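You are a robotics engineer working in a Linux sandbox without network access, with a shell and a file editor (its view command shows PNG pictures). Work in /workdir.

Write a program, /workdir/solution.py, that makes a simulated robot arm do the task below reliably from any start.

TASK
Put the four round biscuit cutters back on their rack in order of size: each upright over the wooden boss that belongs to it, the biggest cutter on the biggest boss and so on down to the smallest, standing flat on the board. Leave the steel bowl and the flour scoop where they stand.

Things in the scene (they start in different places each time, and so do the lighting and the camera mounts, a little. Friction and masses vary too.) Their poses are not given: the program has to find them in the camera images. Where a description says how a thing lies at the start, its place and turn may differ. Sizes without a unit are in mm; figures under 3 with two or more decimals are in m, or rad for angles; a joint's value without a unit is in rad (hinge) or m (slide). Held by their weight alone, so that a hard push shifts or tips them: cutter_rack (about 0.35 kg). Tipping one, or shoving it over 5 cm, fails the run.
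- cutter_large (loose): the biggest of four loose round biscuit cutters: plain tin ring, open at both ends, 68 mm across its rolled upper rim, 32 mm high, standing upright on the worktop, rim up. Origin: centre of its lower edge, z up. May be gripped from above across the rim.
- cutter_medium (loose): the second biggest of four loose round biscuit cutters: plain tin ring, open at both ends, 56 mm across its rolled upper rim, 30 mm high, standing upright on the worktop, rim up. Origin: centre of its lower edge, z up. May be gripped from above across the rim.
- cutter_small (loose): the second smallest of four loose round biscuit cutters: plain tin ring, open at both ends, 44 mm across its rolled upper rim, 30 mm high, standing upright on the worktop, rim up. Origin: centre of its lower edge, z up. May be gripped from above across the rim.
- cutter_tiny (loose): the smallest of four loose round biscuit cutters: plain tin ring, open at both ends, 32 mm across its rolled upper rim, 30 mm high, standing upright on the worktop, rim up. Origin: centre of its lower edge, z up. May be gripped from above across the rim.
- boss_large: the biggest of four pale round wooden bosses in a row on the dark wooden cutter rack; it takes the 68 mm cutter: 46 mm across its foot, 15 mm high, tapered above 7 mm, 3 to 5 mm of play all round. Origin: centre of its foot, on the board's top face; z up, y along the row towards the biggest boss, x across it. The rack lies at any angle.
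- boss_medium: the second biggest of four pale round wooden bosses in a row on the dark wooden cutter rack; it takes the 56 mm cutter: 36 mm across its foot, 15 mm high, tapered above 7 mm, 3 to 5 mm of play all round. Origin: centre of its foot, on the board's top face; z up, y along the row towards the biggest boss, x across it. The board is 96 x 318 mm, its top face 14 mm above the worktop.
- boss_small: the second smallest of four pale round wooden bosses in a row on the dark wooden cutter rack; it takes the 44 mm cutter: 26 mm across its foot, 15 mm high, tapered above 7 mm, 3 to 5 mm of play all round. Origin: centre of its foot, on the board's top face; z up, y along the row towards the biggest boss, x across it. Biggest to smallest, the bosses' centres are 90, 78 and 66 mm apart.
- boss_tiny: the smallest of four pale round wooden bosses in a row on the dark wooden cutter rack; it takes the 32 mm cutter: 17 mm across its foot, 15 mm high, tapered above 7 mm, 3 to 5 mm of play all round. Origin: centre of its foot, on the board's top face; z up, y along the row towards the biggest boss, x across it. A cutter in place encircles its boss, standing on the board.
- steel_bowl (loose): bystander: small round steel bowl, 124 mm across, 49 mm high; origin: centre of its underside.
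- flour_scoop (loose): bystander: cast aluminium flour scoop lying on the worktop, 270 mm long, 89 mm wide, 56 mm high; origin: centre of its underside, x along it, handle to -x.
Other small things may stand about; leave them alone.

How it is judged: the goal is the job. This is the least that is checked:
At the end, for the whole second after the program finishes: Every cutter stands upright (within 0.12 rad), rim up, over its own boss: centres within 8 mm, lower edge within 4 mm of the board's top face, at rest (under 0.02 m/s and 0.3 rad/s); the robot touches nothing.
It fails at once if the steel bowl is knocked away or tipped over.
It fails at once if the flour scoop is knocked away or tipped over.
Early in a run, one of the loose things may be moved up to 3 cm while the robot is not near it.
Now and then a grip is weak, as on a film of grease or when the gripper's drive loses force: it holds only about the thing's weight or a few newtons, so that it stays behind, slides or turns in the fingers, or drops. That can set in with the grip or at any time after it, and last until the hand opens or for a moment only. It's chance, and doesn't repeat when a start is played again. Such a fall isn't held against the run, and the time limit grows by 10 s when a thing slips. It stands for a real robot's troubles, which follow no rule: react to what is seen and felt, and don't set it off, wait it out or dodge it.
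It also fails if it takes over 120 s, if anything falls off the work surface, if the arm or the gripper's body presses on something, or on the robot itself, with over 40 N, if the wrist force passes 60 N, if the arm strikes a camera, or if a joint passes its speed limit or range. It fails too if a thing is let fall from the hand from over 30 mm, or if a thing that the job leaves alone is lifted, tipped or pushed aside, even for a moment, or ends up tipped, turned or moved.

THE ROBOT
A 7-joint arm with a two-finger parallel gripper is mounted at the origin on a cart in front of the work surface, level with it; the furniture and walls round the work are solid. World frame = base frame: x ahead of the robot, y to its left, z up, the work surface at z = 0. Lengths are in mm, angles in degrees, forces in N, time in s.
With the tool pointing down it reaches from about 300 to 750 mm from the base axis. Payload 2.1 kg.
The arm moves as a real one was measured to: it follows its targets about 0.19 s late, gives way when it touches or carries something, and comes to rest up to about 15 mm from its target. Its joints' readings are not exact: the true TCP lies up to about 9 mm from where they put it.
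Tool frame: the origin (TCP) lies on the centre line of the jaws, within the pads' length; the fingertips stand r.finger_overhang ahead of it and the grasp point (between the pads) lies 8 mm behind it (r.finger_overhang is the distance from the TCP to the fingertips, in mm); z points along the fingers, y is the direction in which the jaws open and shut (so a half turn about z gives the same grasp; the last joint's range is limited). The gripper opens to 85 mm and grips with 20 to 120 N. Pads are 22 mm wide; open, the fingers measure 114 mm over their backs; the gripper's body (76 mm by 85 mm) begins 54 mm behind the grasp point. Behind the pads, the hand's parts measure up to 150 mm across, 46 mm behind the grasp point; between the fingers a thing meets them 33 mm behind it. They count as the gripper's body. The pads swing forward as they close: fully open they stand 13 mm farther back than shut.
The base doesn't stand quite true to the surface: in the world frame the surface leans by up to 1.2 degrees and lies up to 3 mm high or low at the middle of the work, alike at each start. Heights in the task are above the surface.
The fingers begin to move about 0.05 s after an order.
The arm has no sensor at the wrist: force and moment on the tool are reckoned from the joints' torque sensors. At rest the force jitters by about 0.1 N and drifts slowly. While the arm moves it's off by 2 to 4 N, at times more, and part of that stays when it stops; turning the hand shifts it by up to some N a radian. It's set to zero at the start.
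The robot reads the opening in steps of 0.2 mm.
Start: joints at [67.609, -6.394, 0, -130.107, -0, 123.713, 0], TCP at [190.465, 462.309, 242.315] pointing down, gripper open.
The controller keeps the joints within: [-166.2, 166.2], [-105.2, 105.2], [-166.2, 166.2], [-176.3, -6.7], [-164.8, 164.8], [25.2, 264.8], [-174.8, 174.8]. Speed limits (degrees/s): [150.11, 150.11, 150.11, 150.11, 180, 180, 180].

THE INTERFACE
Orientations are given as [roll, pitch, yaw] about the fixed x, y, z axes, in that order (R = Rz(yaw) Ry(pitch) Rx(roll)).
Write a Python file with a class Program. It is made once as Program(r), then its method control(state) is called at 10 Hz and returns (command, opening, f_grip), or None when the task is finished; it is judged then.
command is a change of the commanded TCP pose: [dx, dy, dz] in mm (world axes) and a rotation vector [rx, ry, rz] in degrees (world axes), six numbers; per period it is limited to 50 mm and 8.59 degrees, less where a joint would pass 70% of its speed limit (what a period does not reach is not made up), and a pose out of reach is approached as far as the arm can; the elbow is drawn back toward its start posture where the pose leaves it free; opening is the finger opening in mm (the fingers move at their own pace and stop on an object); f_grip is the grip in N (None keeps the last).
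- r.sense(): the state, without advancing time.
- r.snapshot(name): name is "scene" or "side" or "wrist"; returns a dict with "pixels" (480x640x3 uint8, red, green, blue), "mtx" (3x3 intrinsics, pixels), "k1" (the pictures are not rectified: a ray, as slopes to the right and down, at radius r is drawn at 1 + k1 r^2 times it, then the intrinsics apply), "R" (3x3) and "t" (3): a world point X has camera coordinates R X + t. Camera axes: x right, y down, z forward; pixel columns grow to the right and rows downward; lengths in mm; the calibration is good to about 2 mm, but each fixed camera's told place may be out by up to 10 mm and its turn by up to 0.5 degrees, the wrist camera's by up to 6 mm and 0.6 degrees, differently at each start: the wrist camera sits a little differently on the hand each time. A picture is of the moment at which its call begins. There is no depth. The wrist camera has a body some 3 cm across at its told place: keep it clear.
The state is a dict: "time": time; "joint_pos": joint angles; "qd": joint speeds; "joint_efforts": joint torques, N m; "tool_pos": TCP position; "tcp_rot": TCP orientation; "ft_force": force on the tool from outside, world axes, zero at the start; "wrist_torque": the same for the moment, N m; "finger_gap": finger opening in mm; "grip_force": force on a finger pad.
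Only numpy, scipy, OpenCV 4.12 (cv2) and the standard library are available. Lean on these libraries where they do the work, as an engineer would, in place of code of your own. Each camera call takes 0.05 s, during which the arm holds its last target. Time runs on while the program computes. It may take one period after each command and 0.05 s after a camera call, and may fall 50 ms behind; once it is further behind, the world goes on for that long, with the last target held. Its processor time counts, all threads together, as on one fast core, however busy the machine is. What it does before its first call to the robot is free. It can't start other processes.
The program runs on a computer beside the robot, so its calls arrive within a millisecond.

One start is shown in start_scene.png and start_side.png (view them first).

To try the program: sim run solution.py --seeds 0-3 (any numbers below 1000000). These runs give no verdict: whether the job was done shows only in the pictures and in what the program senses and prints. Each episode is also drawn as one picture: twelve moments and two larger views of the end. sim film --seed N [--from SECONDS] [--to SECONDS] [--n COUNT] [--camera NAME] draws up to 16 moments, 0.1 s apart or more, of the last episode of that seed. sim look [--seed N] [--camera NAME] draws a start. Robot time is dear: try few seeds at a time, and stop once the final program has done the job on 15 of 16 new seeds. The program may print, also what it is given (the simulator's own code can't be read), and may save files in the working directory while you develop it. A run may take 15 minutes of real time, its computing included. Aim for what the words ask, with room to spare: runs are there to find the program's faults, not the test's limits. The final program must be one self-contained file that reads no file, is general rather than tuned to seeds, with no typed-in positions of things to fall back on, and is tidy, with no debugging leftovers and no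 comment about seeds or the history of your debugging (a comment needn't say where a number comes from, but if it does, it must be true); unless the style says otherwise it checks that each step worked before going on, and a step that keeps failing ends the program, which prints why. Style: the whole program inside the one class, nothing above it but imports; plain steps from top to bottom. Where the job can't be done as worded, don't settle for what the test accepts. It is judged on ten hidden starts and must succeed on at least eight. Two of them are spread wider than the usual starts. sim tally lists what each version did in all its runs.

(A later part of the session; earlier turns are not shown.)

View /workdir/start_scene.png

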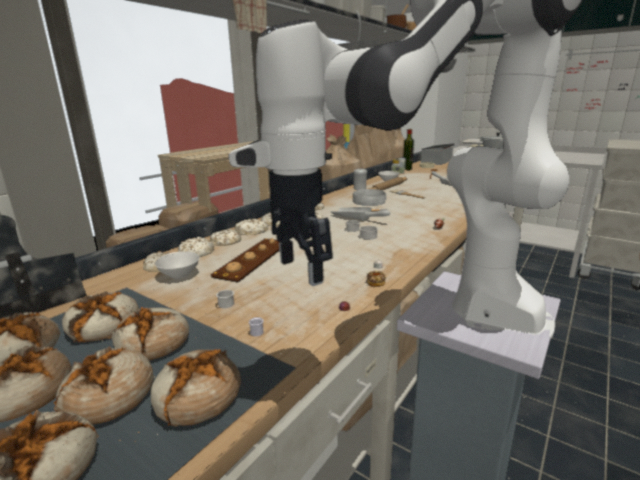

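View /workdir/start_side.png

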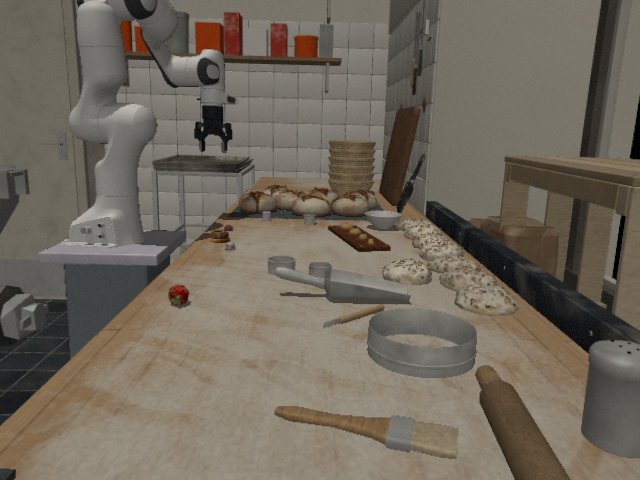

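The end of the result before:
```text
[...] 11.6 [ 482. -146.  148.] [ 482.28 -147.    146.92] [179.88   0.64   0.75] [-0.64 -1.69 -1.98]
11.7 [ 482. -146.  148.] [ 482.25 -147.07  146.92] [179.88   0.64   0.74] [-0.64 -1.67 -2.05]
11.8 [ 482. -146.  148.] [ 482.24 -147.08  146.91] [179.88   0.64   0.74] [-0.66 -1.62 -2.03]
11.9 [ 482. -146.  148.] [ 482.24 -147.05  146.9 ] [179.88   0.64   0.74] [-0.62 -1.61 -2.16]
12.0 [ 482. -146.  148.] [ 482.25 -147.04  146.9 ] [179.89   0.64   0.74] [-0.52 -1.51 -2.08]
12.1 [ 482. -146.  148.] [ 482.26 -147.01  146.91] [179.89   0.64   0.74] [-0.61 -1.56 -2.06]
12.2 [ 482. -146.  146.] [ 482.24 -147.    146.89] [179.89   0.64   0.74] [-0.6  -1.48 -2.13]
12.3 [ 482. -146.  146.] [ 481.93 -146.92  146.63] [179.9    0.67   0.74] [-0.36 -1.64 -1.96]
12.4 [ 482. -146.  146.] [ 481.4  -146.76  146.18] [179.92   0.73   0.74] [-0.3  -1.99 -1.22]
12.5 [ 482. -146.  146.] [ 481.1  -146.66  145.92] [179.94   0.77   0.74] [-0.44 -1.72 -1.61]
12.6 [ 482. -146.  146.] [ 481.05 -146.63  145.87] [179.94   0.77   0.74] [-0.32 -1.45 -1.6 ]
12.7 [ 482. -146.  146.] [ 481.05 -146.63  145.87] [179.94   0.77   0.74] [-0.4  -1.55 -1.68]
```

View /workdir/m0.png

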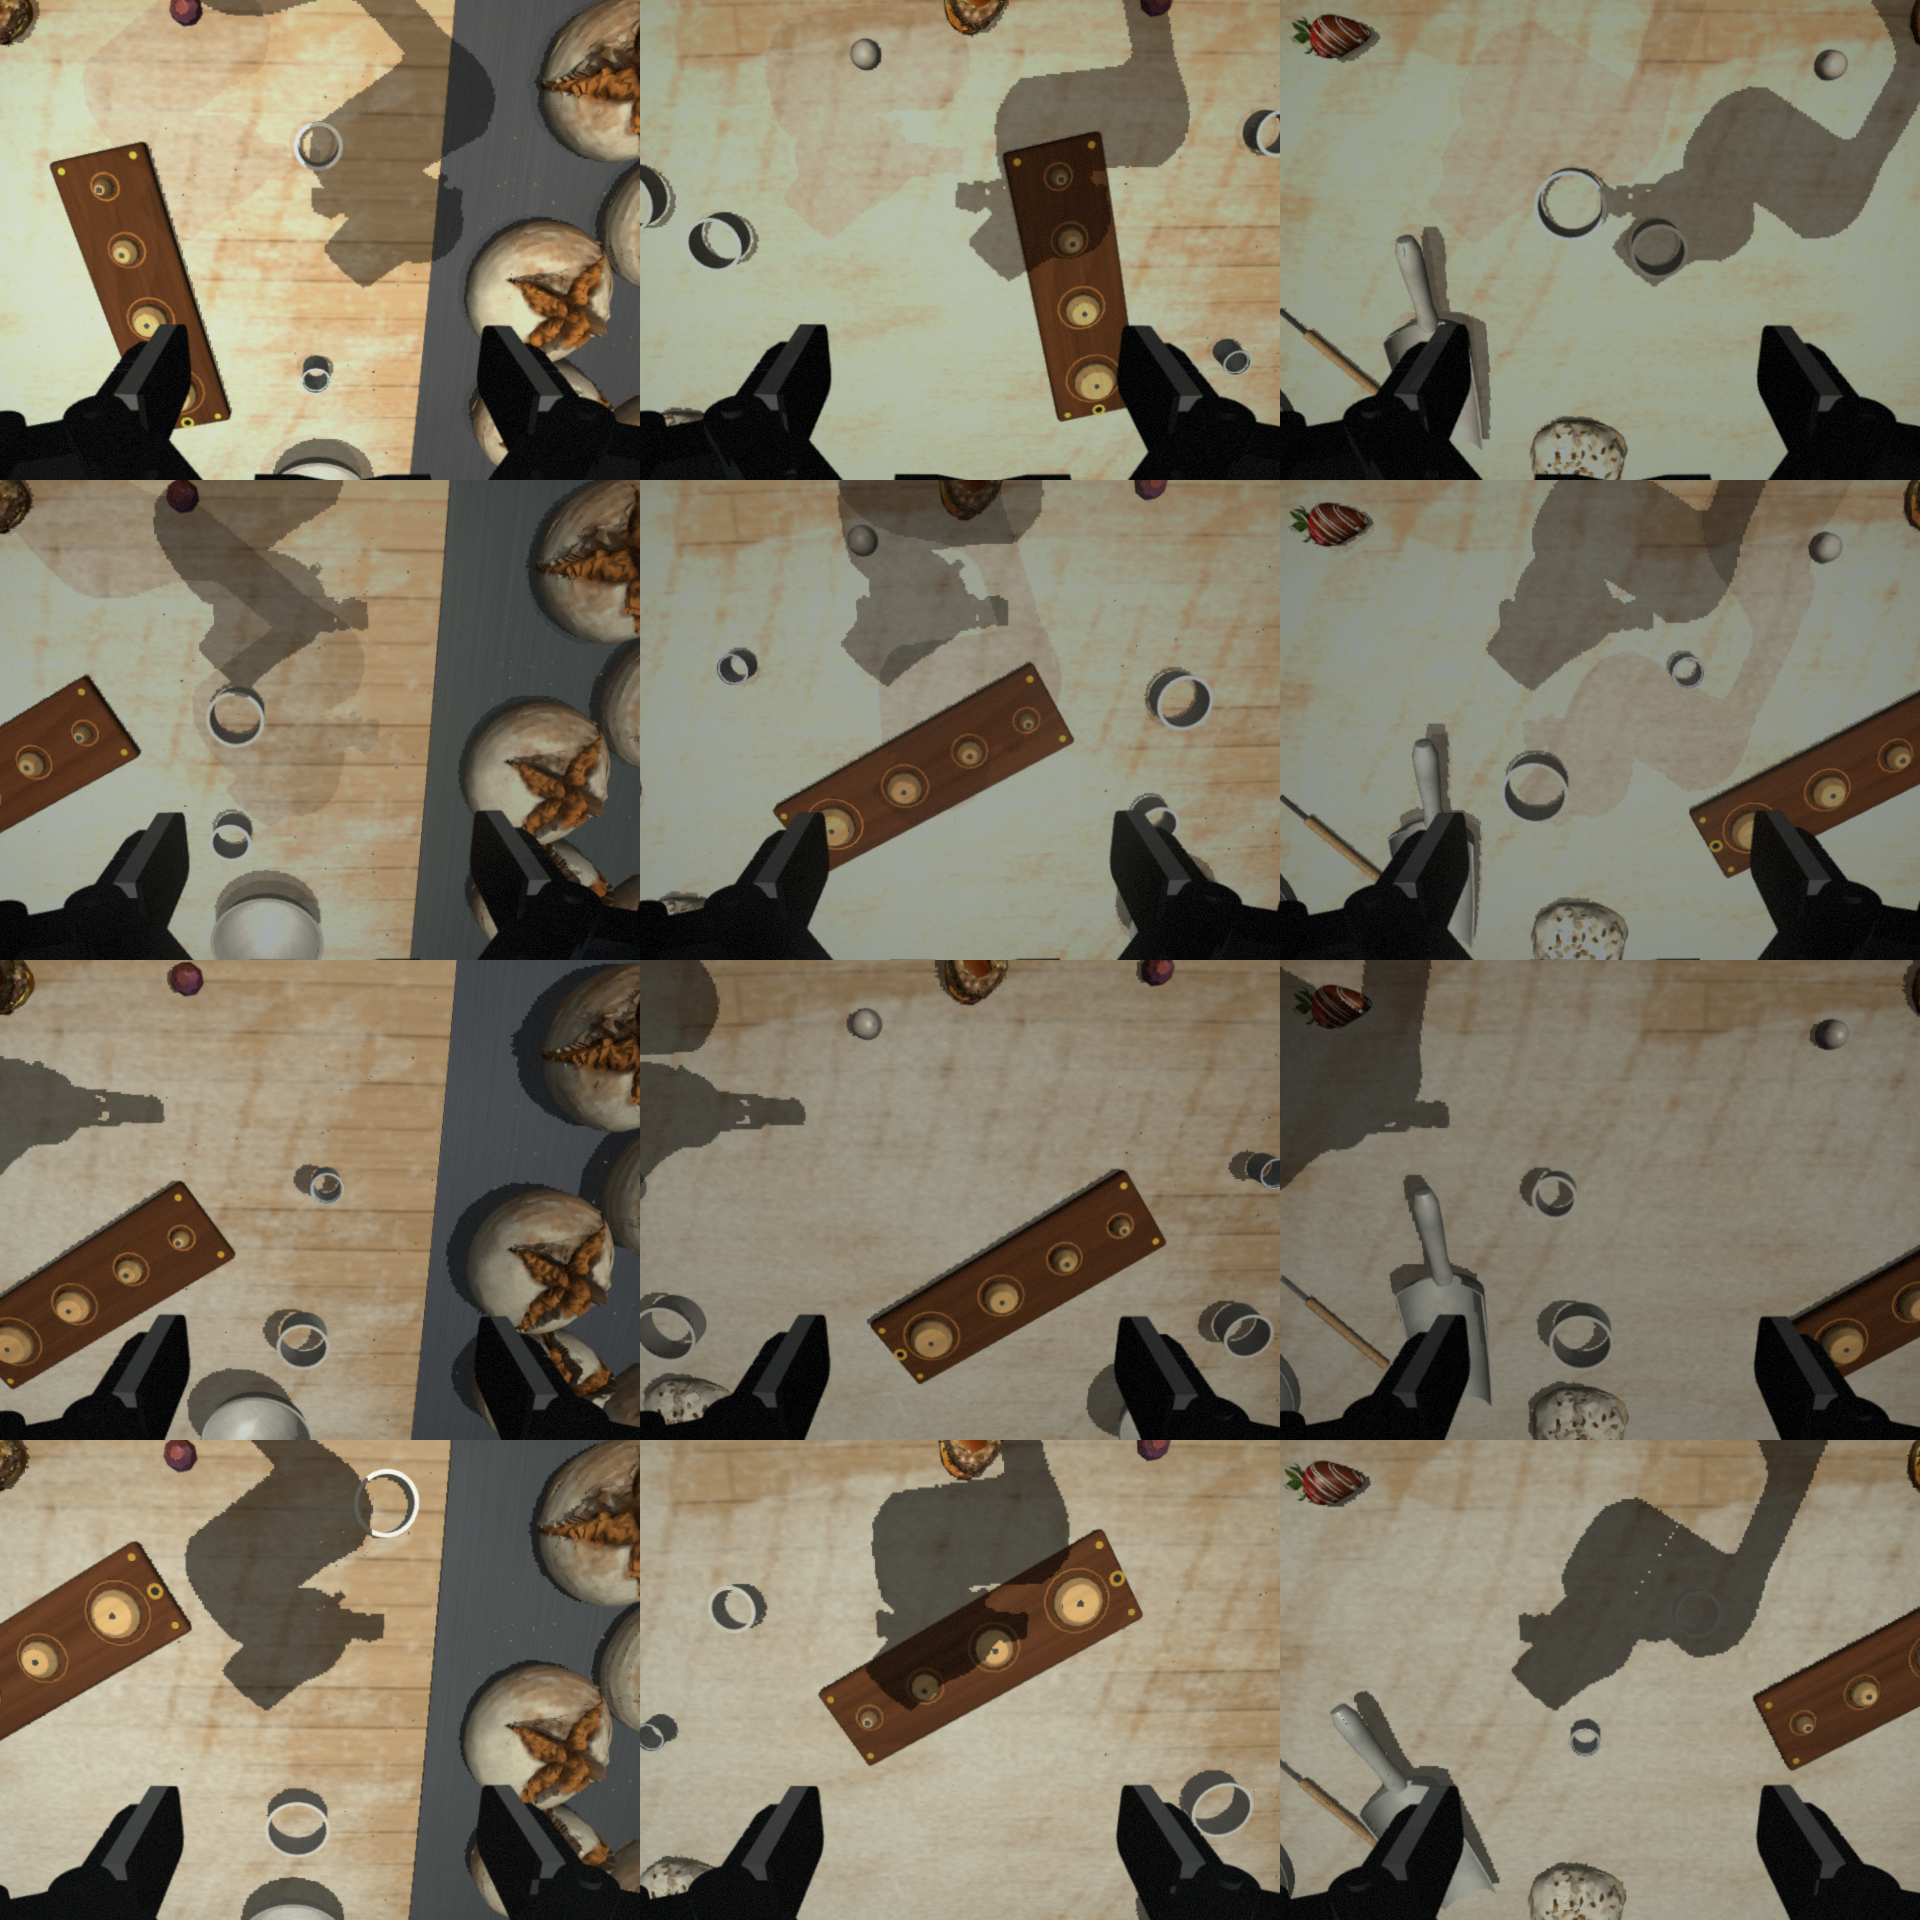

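```bash
cd /workdir; cat > lib.py <<'E'
import cv2,numpy as np,pickle,glob
from scipy.spatial.transform import Rotation as Rot
np.set_printoptions(precision=2,suppress=True,linewidth=150)
def proj(c,X):
    q=X@c['R'].T+c['t']; s=q[...,:2]/q[...,2:]; s=s*(1+c['k1']*(s*s).sum(-1,keepdims=True))
    return s*np.diag(c['mtx'])[:2]+c['mtx'][:2,2]
def rect(c,x0,y0,h,z,k):
    g=np.arange(-h,h,1/k); X=np.stack(np.broadcast_arrays(x0+g[:,None],y0+g[None],z),-1)
    return cv2.remap(c['pixels'],proj(c,X).astype('f4'),None,cv2.INTER_CUBIC)
def back(c,uv,z):
    s=cv2.undistortPoints(np.array([[uv]],float),c['mtx'],np.array([c['k1'],0,0,0]))[0,0]
    d=c['R'].T@np.r_[s,1]; o=-c['R'].T@c['t']; return o+d*(z-o[2])/d[2]
E
python3 -c "
from lib import *
I=[]
for f in sorted(glob.glob('d/ex2*')):
  log,sh=pickle.load(open(f,'rb'))
  st,c=sh[-1]; I.append(c['pixels'][...,::-1])
  Rt=Rot.from_euler('xyz',st['tcp_rot'],degrees=True).as_matrix()
  print(Rt.T@(-c['R'].T@c['t']-st['tool_pos']),Rot.from_matrix(Rt.T@c['R'].T).as_euler('zyx',degrees=True))
cv2.imwrite('m0.png',np.vstack([np.hstack(I[:2]),np.hstack(I[2:])]))
log,sh=pickle.load(open(glob.glob('d/ex1*')[0],'rb'))
print(back(sh[4][1],(362,172),30),back(sh[4][1],(305,353),32),back(sh[6][1],(145,283),30),back(sh[6][1],(212,372),30))
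for p in [(106,358),(205,350),(293,339),(367,335)]: print(back(sh[5][1],p,29))
"
```

View /workdir/m0.png

```text
[ -79.34    2.65 -130.26] [-90.01  18.24  -0.01]
[ -79.36    2.65 -130.25] [-90.01  18.24  -0.01]
[ -79.34    2.65 -130.27] [-90.01  18.24  -0.01]
[ -79.35    2.64 -130.26] [-90.01  18.24  -0.01]
[397.34 243.94  30.  ] [555.08 292.9   32.  ] [ 498.63 -382.47   30.  ] [ 584.4  -332.04   30.  ]
[ 587.75 -196.43   29.  ]
[ 577.66 -105.91   29.  ]
[565.45 -27.76  29.  ]
[560.75  36.85  29.  ]
```

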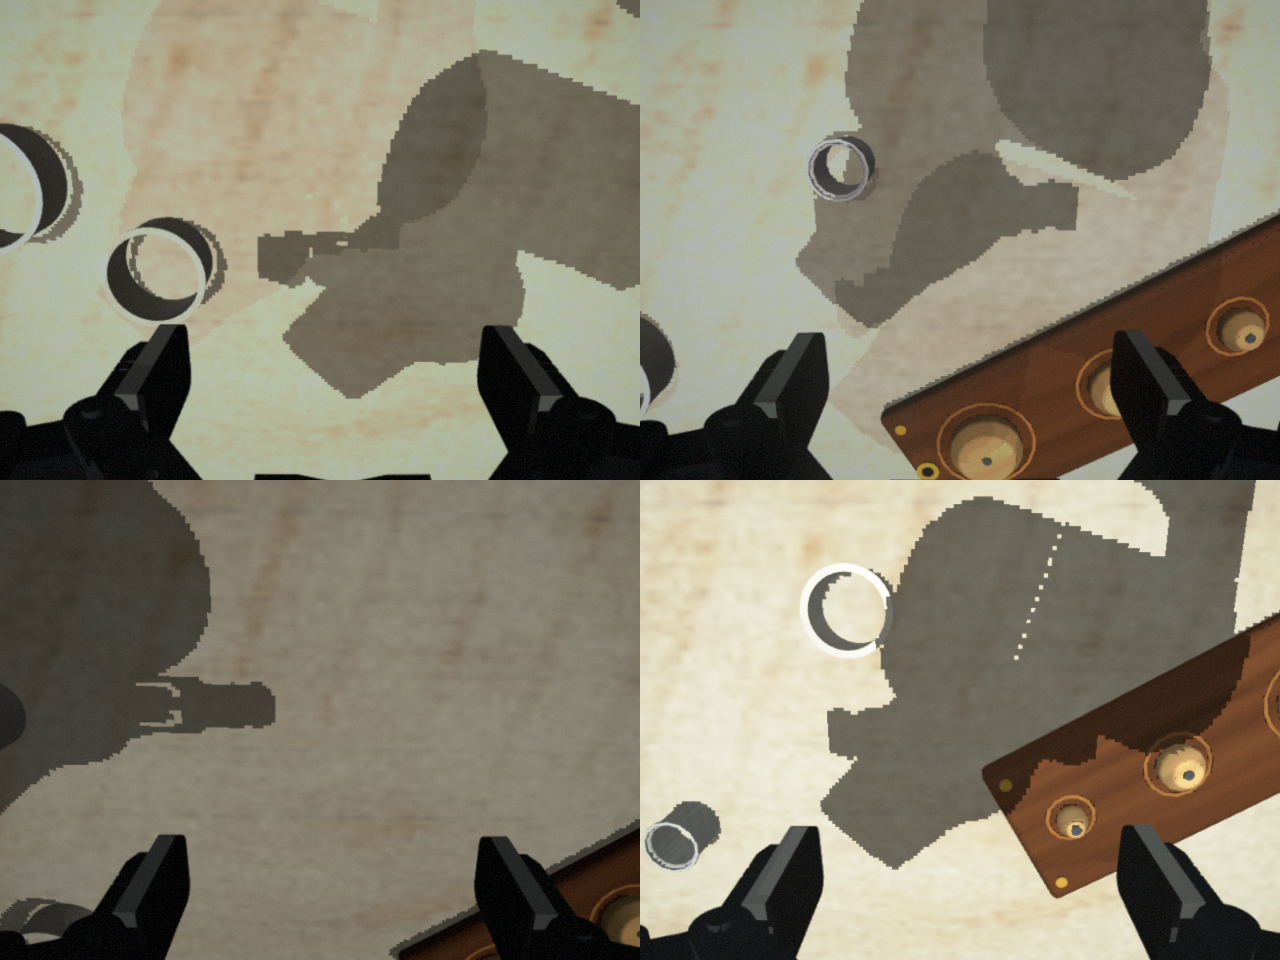

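```bash
cd /workdir; python3 -c "
from lib import *
F=[pickle.load(open(f,'rb'))[1] for f in sorted(glob.glob('d/ex2*'))]
o=[]
def show(c,uv,z,zs,rs):
    p=back(c,uv,z); im=rect(c,p[0],p[1],50,zs,5)[...,::-1].copy()
    for k in range(0,500,50): cv2.line(im,(k,245),(k,255),(0,0,255)); cv2.line(im,(245,k),(255,k),(0,0,255))
    o.append(im)
show(F[0][-1][1],(156,274),30,30,[])
show(F[0][-1][1],(167,258),0,0,[])
show(F[1][-1][1],(198,170),30,30,[])
show(F[3][-1][1],(205,130),30,30,[])
show(F[1][-1][1],(346,443),14,14,[])
show(F[1][-1][1],(598,324),14,14,[])
show(F[3][-1][1],(431,337),14,14,[])
show(F[3][-1][1],(538,283),14,14,[])
c=F[3][2][1]; p=back(c,(320,225),14); big=rect(c,p[0],p[1],200,14,5)[500:1500,:,::-1]
cv2.imwrite('m0.png',np.vstack([np.hstack(o[:4]),np.hstack(o[4:]),big]))
"
```

View /workdir/m0.png

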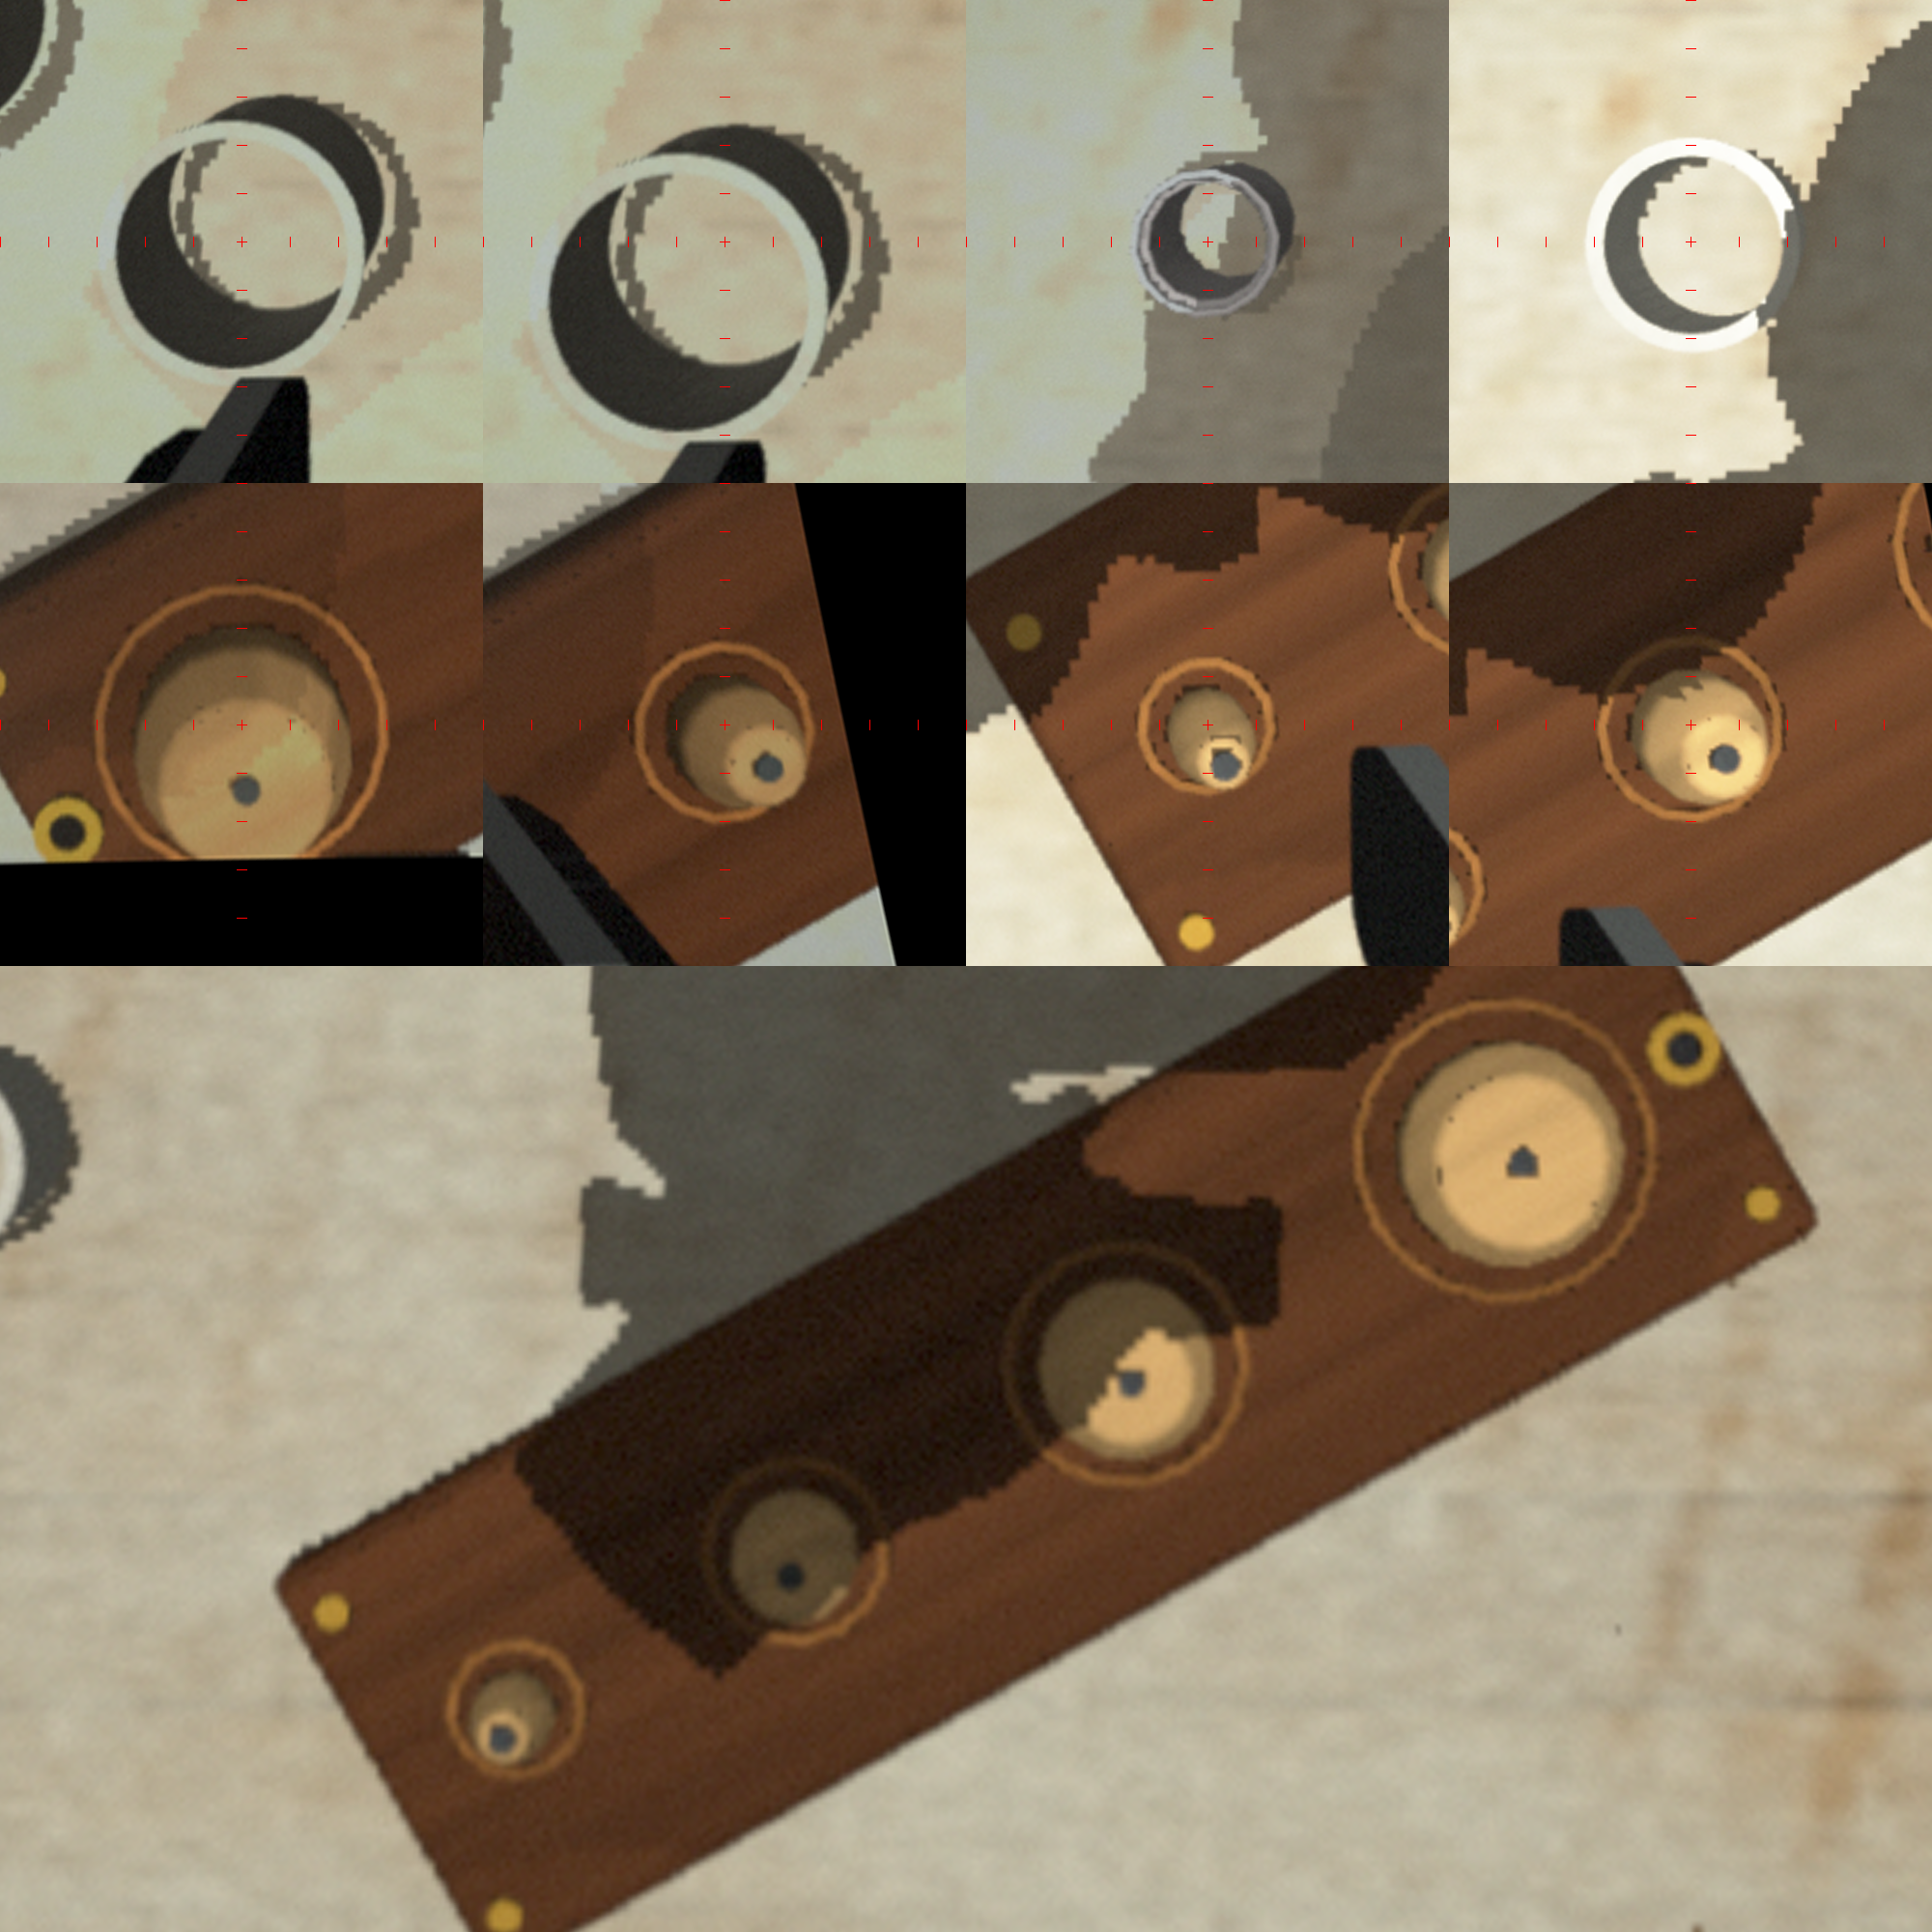

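```bash
cd /workdir; cat > t1.py <<'E'
from lib import *
F=[pickle.load(open(f,'rb'))[1][:5] for f in sorted(glob.glob('d/ex2*'))]
F.append(pickle.load(open(glob.glob('d/ex1*')[0],'rb'))[1][3:])
rows=[]
for sh in F:
    X=np.stack(np.broadcast_arrays(np.arange(240,800,2.)[:,None],np.arange(-560,560,2.)[None],15.),-1)
    hand=cv2.dilate((np.max([c['pixels'].max(2) for s,c in sh],0)<35).astype('u1'),np.ones((51,51),'u1'))
    A=[]
    for s,c in sh:
        L=np.log(cv2.GaussianBlur(c['pixels'].astype('f4'),(0,0),1)+4)
        f=np.dstack([L[...,1],L[...,0]-L[...,2],L[...,0]-L[...,1]]); f[hand>0]=np.nan
        A.append(cv2.remap(f,proj(c,X).astype('f4'),None,cv2.INTER_NEAREST,borderValue=(np.nan,)*3))
    M=np.nanmedian(A,0); m=np.nanmedian(M,(0,1)); print(m)
    rows.append(np.hstack([128+(M[...,0]-m[0])*120,128+(M[...,1]-m[1])*400,128+(M[...,2]-m[2])*300]))
cv2.imwrite('m0.png',np.nan_to_num(np.vstack(rows)).clip(0,255).astype('u1'))
E
python3 t1.py 2>/dev/null
```

View /workdir/m0.png

```text
[5.09 0.19 0.01]
[4.99 0.14 0.01]
[4.86 0.2  0.06]
[5.08 0.2  0.05]
[4.87 0.17 0.04]
```

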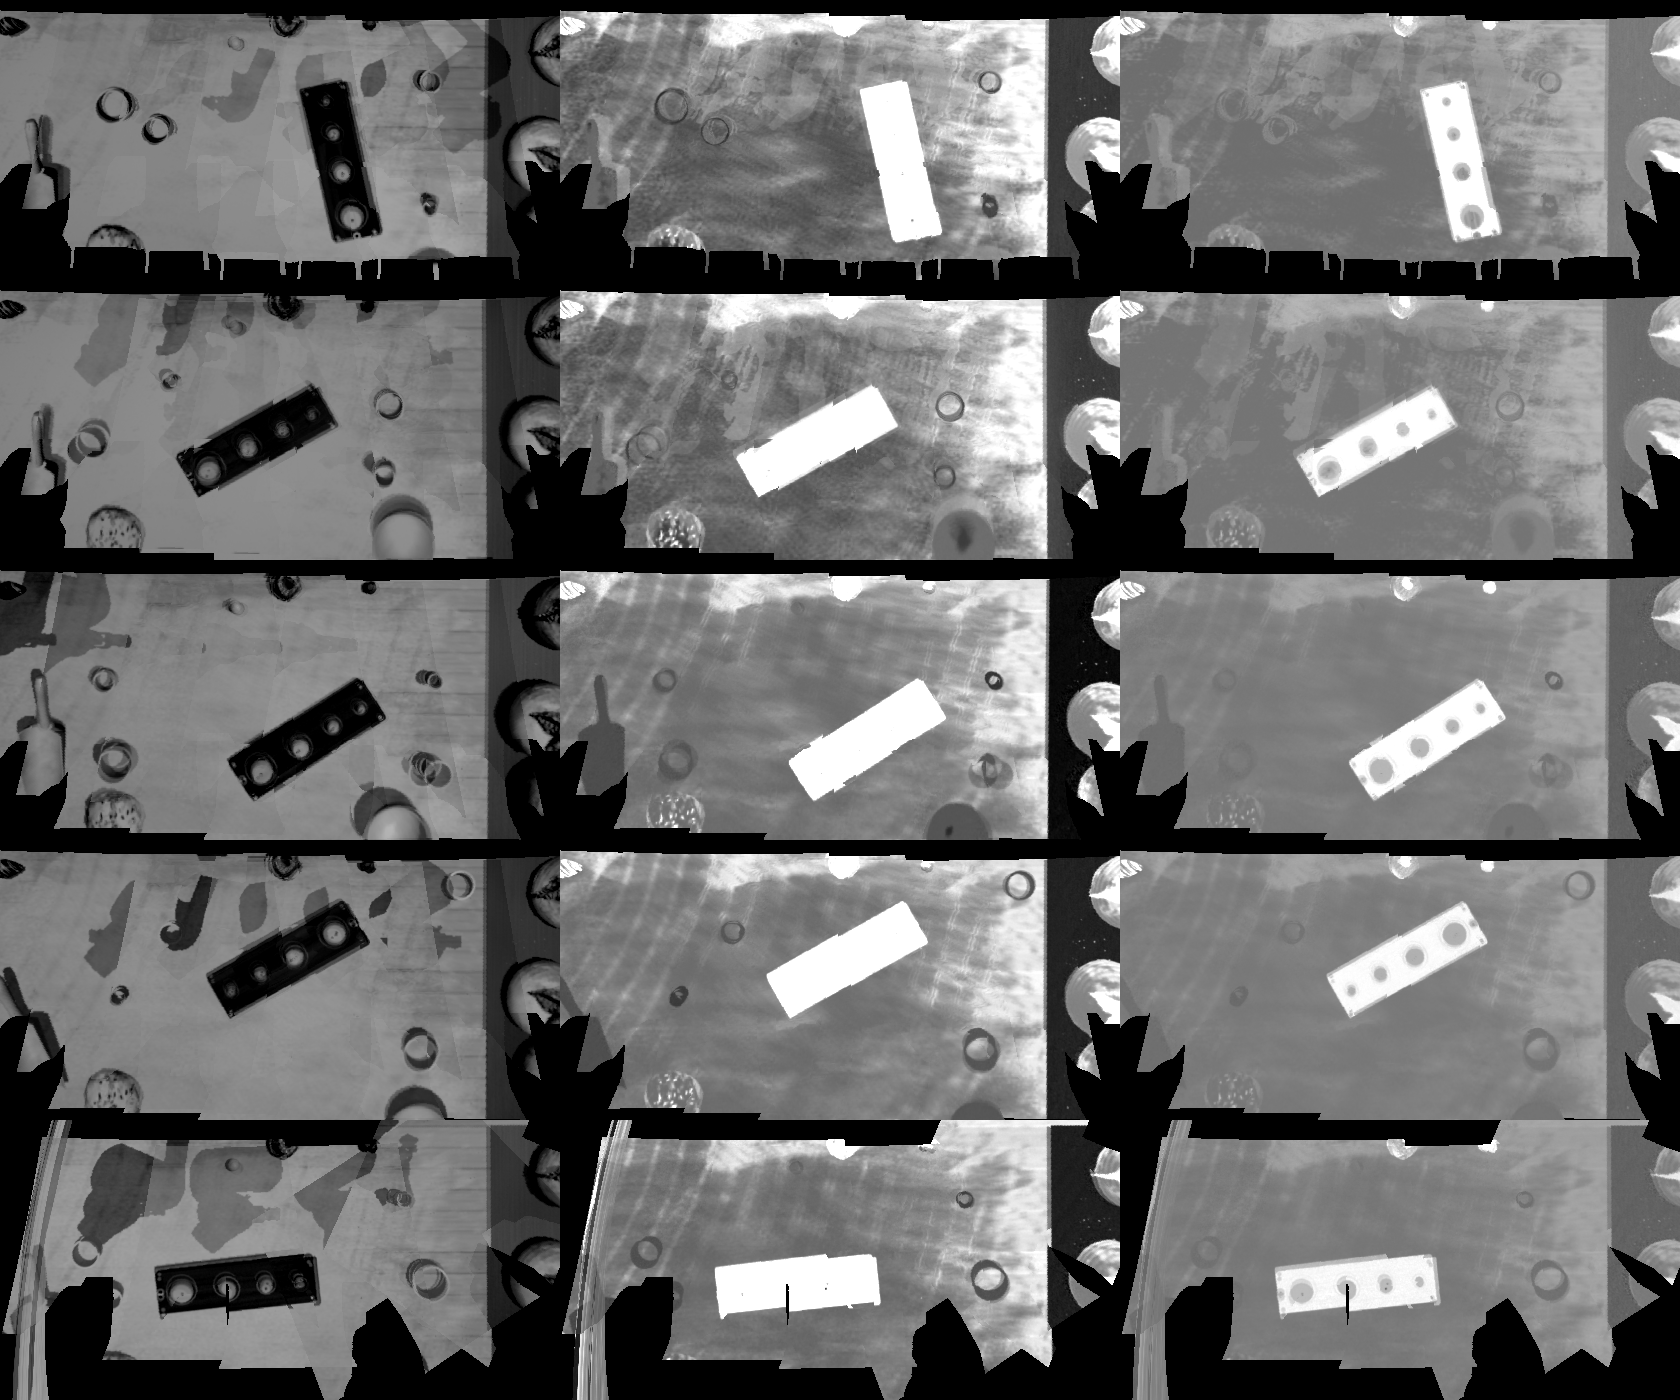

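```bash
cd /workdir; cat > vis.py <<'E'
import cv2
import numpy as np
from scipy.optimize import minimize
from scipy.spatial.transform import Rotation


class Program:
    NAMES = ("large", "medium", "small", "tiny")
    RADIUS = (34.0, 28.0, 22.0, 16.0)
    HEIGHT = (32.0, 30.0, 30.0, 30.0)
    BOSS_Y = (0.0, -90.0, -168.0, -234.0)
    BOARD_TOP = 14.0
    UP = np.array([0.0, 0.0, 1.0])

    @staticmethod
    def project(view, points):
        q = points @ view["R"].T + view["t"]
        slope = np.clip(q[..., :2] / np.maximum(q[..., 2:], 1.0), -1.0, 1.0)
        slope = slope * (1 + view["k1"] * (slope ** 2).sum(-1, keepdims=True))
        return (slope * np.diag(view["mtx"])[:2] + view["mtx"][:2, 2]).astype(np.float32)

    @staticmethod
    def edge_field(pixels, usable):
        log = np.log(cv2.GaussianBlur(pixels.astype(np.float32), (0, 0), 0.9) + 15)
        log = cv2.transform(log, np.array([[0.33, 0.33, 0.33], [1.0, 0.0, -1.0], [0.6, -0.6, 0.0]]))
        gx, gy = cv2.Sobel(log, -1, 1, 0, scale=0.125), cv2.Sobel(log, -1, 0, 1, scale=0.125)
        xx, yy, xy = (cv2.transform(g, np.ones((1, 3))) for g in (gx * gx, gy * gy, gx * gy))
        strength = np.sqrt(xx + yy) + 1e-6
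        weight = usable / (strength * (cv2.dilate(strength, np.ones((5, 5))) + 0.01))
        return cv2.merge([(xx - yy) * weight, 2 * xy * weight])

    @staticmethod
    def circle(centre, radius, count):
        a = np.linspace(0, 2 * np.pi, count, endpoint=False)
        c, s = np.cos(a), np.sin(a)
        return np.c_[radius * c, radius * s, 0 * a, -s, c, 0 * a] + np.r_[centre, 0, 0, 0]

    @staticmethod
    def line(start, end, count):
        along = np.subtract(end, start) / np.linalg.norm(np.subtract(end, start))
        return np.c_[np.linspace(start, end, count), np.tile(along, (count, 1))]

    def cutter_edges(self, i, view, pos, rot):
        radius, height = self.RADIUS[i], self.HEIGHT[i]
        foot = self.circle([0, 0, 0], radius - 3, 72)
        ray = rot.T @ (view["eye"] - pos) - foot[:, :3]
        at_rim = np.linalg.norm((foot[:, :3] + ray * height / np.maximum(ray[:, 2:], 1))[:, :2], axis=1)
        facing = (ray[:, :2] * foot[:, :2]).sum(1) > 0
        seen = (at_rim < radius - 4) | (facing & (at_rim > radius + 0.5))
        return np.vstack([self.circle([0, 0, height - 1], radius, 60),
                          self.circle([0, 0, height - 1], radius - 3.5, 60), foot[seen]])

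    def rack_edges(self, i):
        parts = []
        for y, scribed, top in zip(self.BOSS_Y, (30.4, 24.6, 18.5, 13.4), (18, 13, 8, 4.5)):
            parts += [self.circle([0, y, 0], scribed + d, 40) for d in (-0.9, 0.9)]
            parts += [self.circle([0, y, 15], top, 20), self.circle([0, y, 15], 3, 16)]
        for side in (-1, 1):
            parts += [self.circle([36 * side, y, 0.5], 3.5, 16) for y in (41, -257)]
            parts.append(self.line([48 * side, 45, 0], [48 * side, -261, 0], 40))
        parts += [self.line([-42, y, 0], [42, y, 0], 12) for y in (51, -267)]
        return np.vstack(parts) - [0, self.BOSS_Y[i], 0, 0, 0, 0]

    def match(self, view, edges, pos, rot, across, depth, turns=(), turn_range=0.05):
        ray = (pos - view["eye"]) / np.linalg.norm(pos - view["eye"])
        scale = np.linalg.norm(pos - view["eye"]) / view["mtx"][0, 0]
        side = np.cross(ray, view["R"][1])
        side /= np.linalg.norm(side)
        slide = np.array([side * scale, np.cross(ray, side) * scale, ray])
        size = np.sqrt(edges[:, :3].var(0).sum())
        arm = edges[:, :3] @ rot.T
        uv = self.project(view, pos + arm)
        tangent = self.project(view, pos + arm + edges[:, 3:] @ rot.T) - uv
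        angle = 2 * np.arctan2(tangent[:, 1], tangent[:, 0])
        wanted = -np.c_[np.cos(angle), np.sin(angle)].astype(np.float32)
        seen = cv2.remap(view["usable"], uv[None], None, cv2.INTER_NEAREST)[0] > 0
        if seen.sum() < 30:
            return 0.0, pos, rot
        slide[2] *= scale * np.linalg.norm(pos - view["eye"]) / size
        axes = np.reshape(turns, (-1, 3)) * scale / size
        moves = [m + 0 * arm for m in slide] + [np.cross(axis, arm) for axis in axes]
        jacobian = np.array([(self.project(view, pos + arm + m) - uv) for m in moves])
        limits = np.r_[across / scale, across / scale, depth / np.linalg.norm(slide[2]),
                       [turn_range * size / scale] * len(axes)]

        def agreement(steps, field, pick=slice(None)):
            at = uv[pick] + np.tensordot(steps.astype(np.float32), jacobian[:, pick], 1)
            got = cv2.remap(field, at, None, cv2.INTER_LINEAR)
            return got.reshape(len(steps), -1) @ wanted[pick].ravel() / seen[pick].sum()

        pitch = max(1.2, limits[0] / 25)
        counts = [2 * int(np.ceil(min(limit / pitch, most))) + 1 for limit, most in zip(limits, (25, 25, 3))]
        grid = np.stack(np.meshgrid(*[np.linspace(-a, a, n) for a, n in zip(limits, counts)]), -1).reshape(-1, 3)
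        grid = np.pad(grid, ((0, 0), (0, len(axes))))
        soft = cv2.GaussianBlur(view["field"], (0, 0), 0.7 * pitch)
        best = grid[agreement(grid, soft, np.flatnonzero(seen)[::2]).argmax()]
        for field, reach in ((soft, pitch), (view["field"], 1.0)):
            result = minimize(lambda x: 0.03 * ((x / limits) ** 2).sum() - agreement(x[None], field)[0], best,
                              method="Nelder-Mead", options={"xatol": 0.05, "fatol": 1e-3, "maxfev": 200,
                              "initial_simplex": best + reach * np.eye(len(best) + 1, len(best), -1)})
            best = result.x
        turned = Rotation.from_rotvec(best[3:] @ axes).as_matrix() @ rot
        return float(agreement(best[None], view["field"])[0]), pos + best[:3] @ slide, turned

    def finger_edges(self, half):
        parts = []
        for side in (-1, 1):
            inner, outer = side * half, side * (half + 7.5)
            parts += [self.line([-11, inner, -2], [-11, outer, -2], 20),
                      self.line([-10, inner, -2], [4, inner, -2], 20),
                      self.line([-11, outer, -3], [-11, outer, -18], 10)]
        return np.vstack(parts)
E
cat > t2.py <<'E'
from lib import *
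from vis import Program
import time
P=Program()
F=[pickle.load(open(f,'rb'))[1][:5] for f in sorted(glob.glob('d/ex2*'))]
F.append(pickle.load(open(glob.glob('d/ex1*')[0],'rb'))[1][3:])
o=[]
for sh in F:
    st,c=sh[0]; Rt=Rot.from_euler('xyz',st['tcp_rot'],degrees=True).as_matrix()
    v=dict(c); v['t']=c['R']@st['tool_pos']+c['t']; v['R']=c['R']@Rt; v['eye']=-v['R'].T@v['t']
    im=np.mean([c['pixels'] for s,c in sh],0); v['usable']=np.ones((480,640),'f4')
    t=time.time(); v['field']=P.edge_field(im,v['usable']); t1=time.time()
    E=P.finger_edges(st['finger_gap']/2)
    s,p,R=P.match(v,E,np.zeros(3),np.eye(3),9,7,[v['R'][2]],0.02); print(s,p,Rot.from_matrix(R).as_rotvec(degrees=True),t1-t,time.time()-t1)
    big=cv2.resize(im.astype('u1')[...,::-1],None,fx=4,fy=4,interpolation=cv2.INTER_CUBIC)
    for u in P.project(v,p+E[:,:3]@R.T): cv2.circle(big,tuple((u*4+1.5).round().astype(int)),1,(0,0,255),-1)
    y=int(P.project(v,p+[-11,0,-2])[1]*4)-40
    o.append(np.hstack([big[y:y+380,400:900],big[y:y+380,1800:2300]]))
cv2.imwrite('m0.png',np.vstack(o[:4]))
E
python3 t2.py
```

View /workdir/m0.png

```text
0.8118225860595704 [-1.35 -0.87  2.85] [0.1 0.  0.3] 0.01905679702758789 0.048610687255859375
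0.8106116485595704 [1.64 0.49 4.91] [-0.1  -0.   -0.31] 0.013869285583496094 0.016442060470581055
0.8012503814697266 [ 7.1  -0.25  0.87] [0.1 0.  0.3] 0.014360189437866211 0.014939069747924805
0.8158311462402343 [ 2.32  0.44 -2.38] [-0.06 -0.   -0.17] 0.012241601943969727 0.01577591896057129
0.7783808898925781 [ 5.95 -1.27 -1.53] [-0.15 -0.   -0.46] 0.009598970413208008 0.015025615692138672
```

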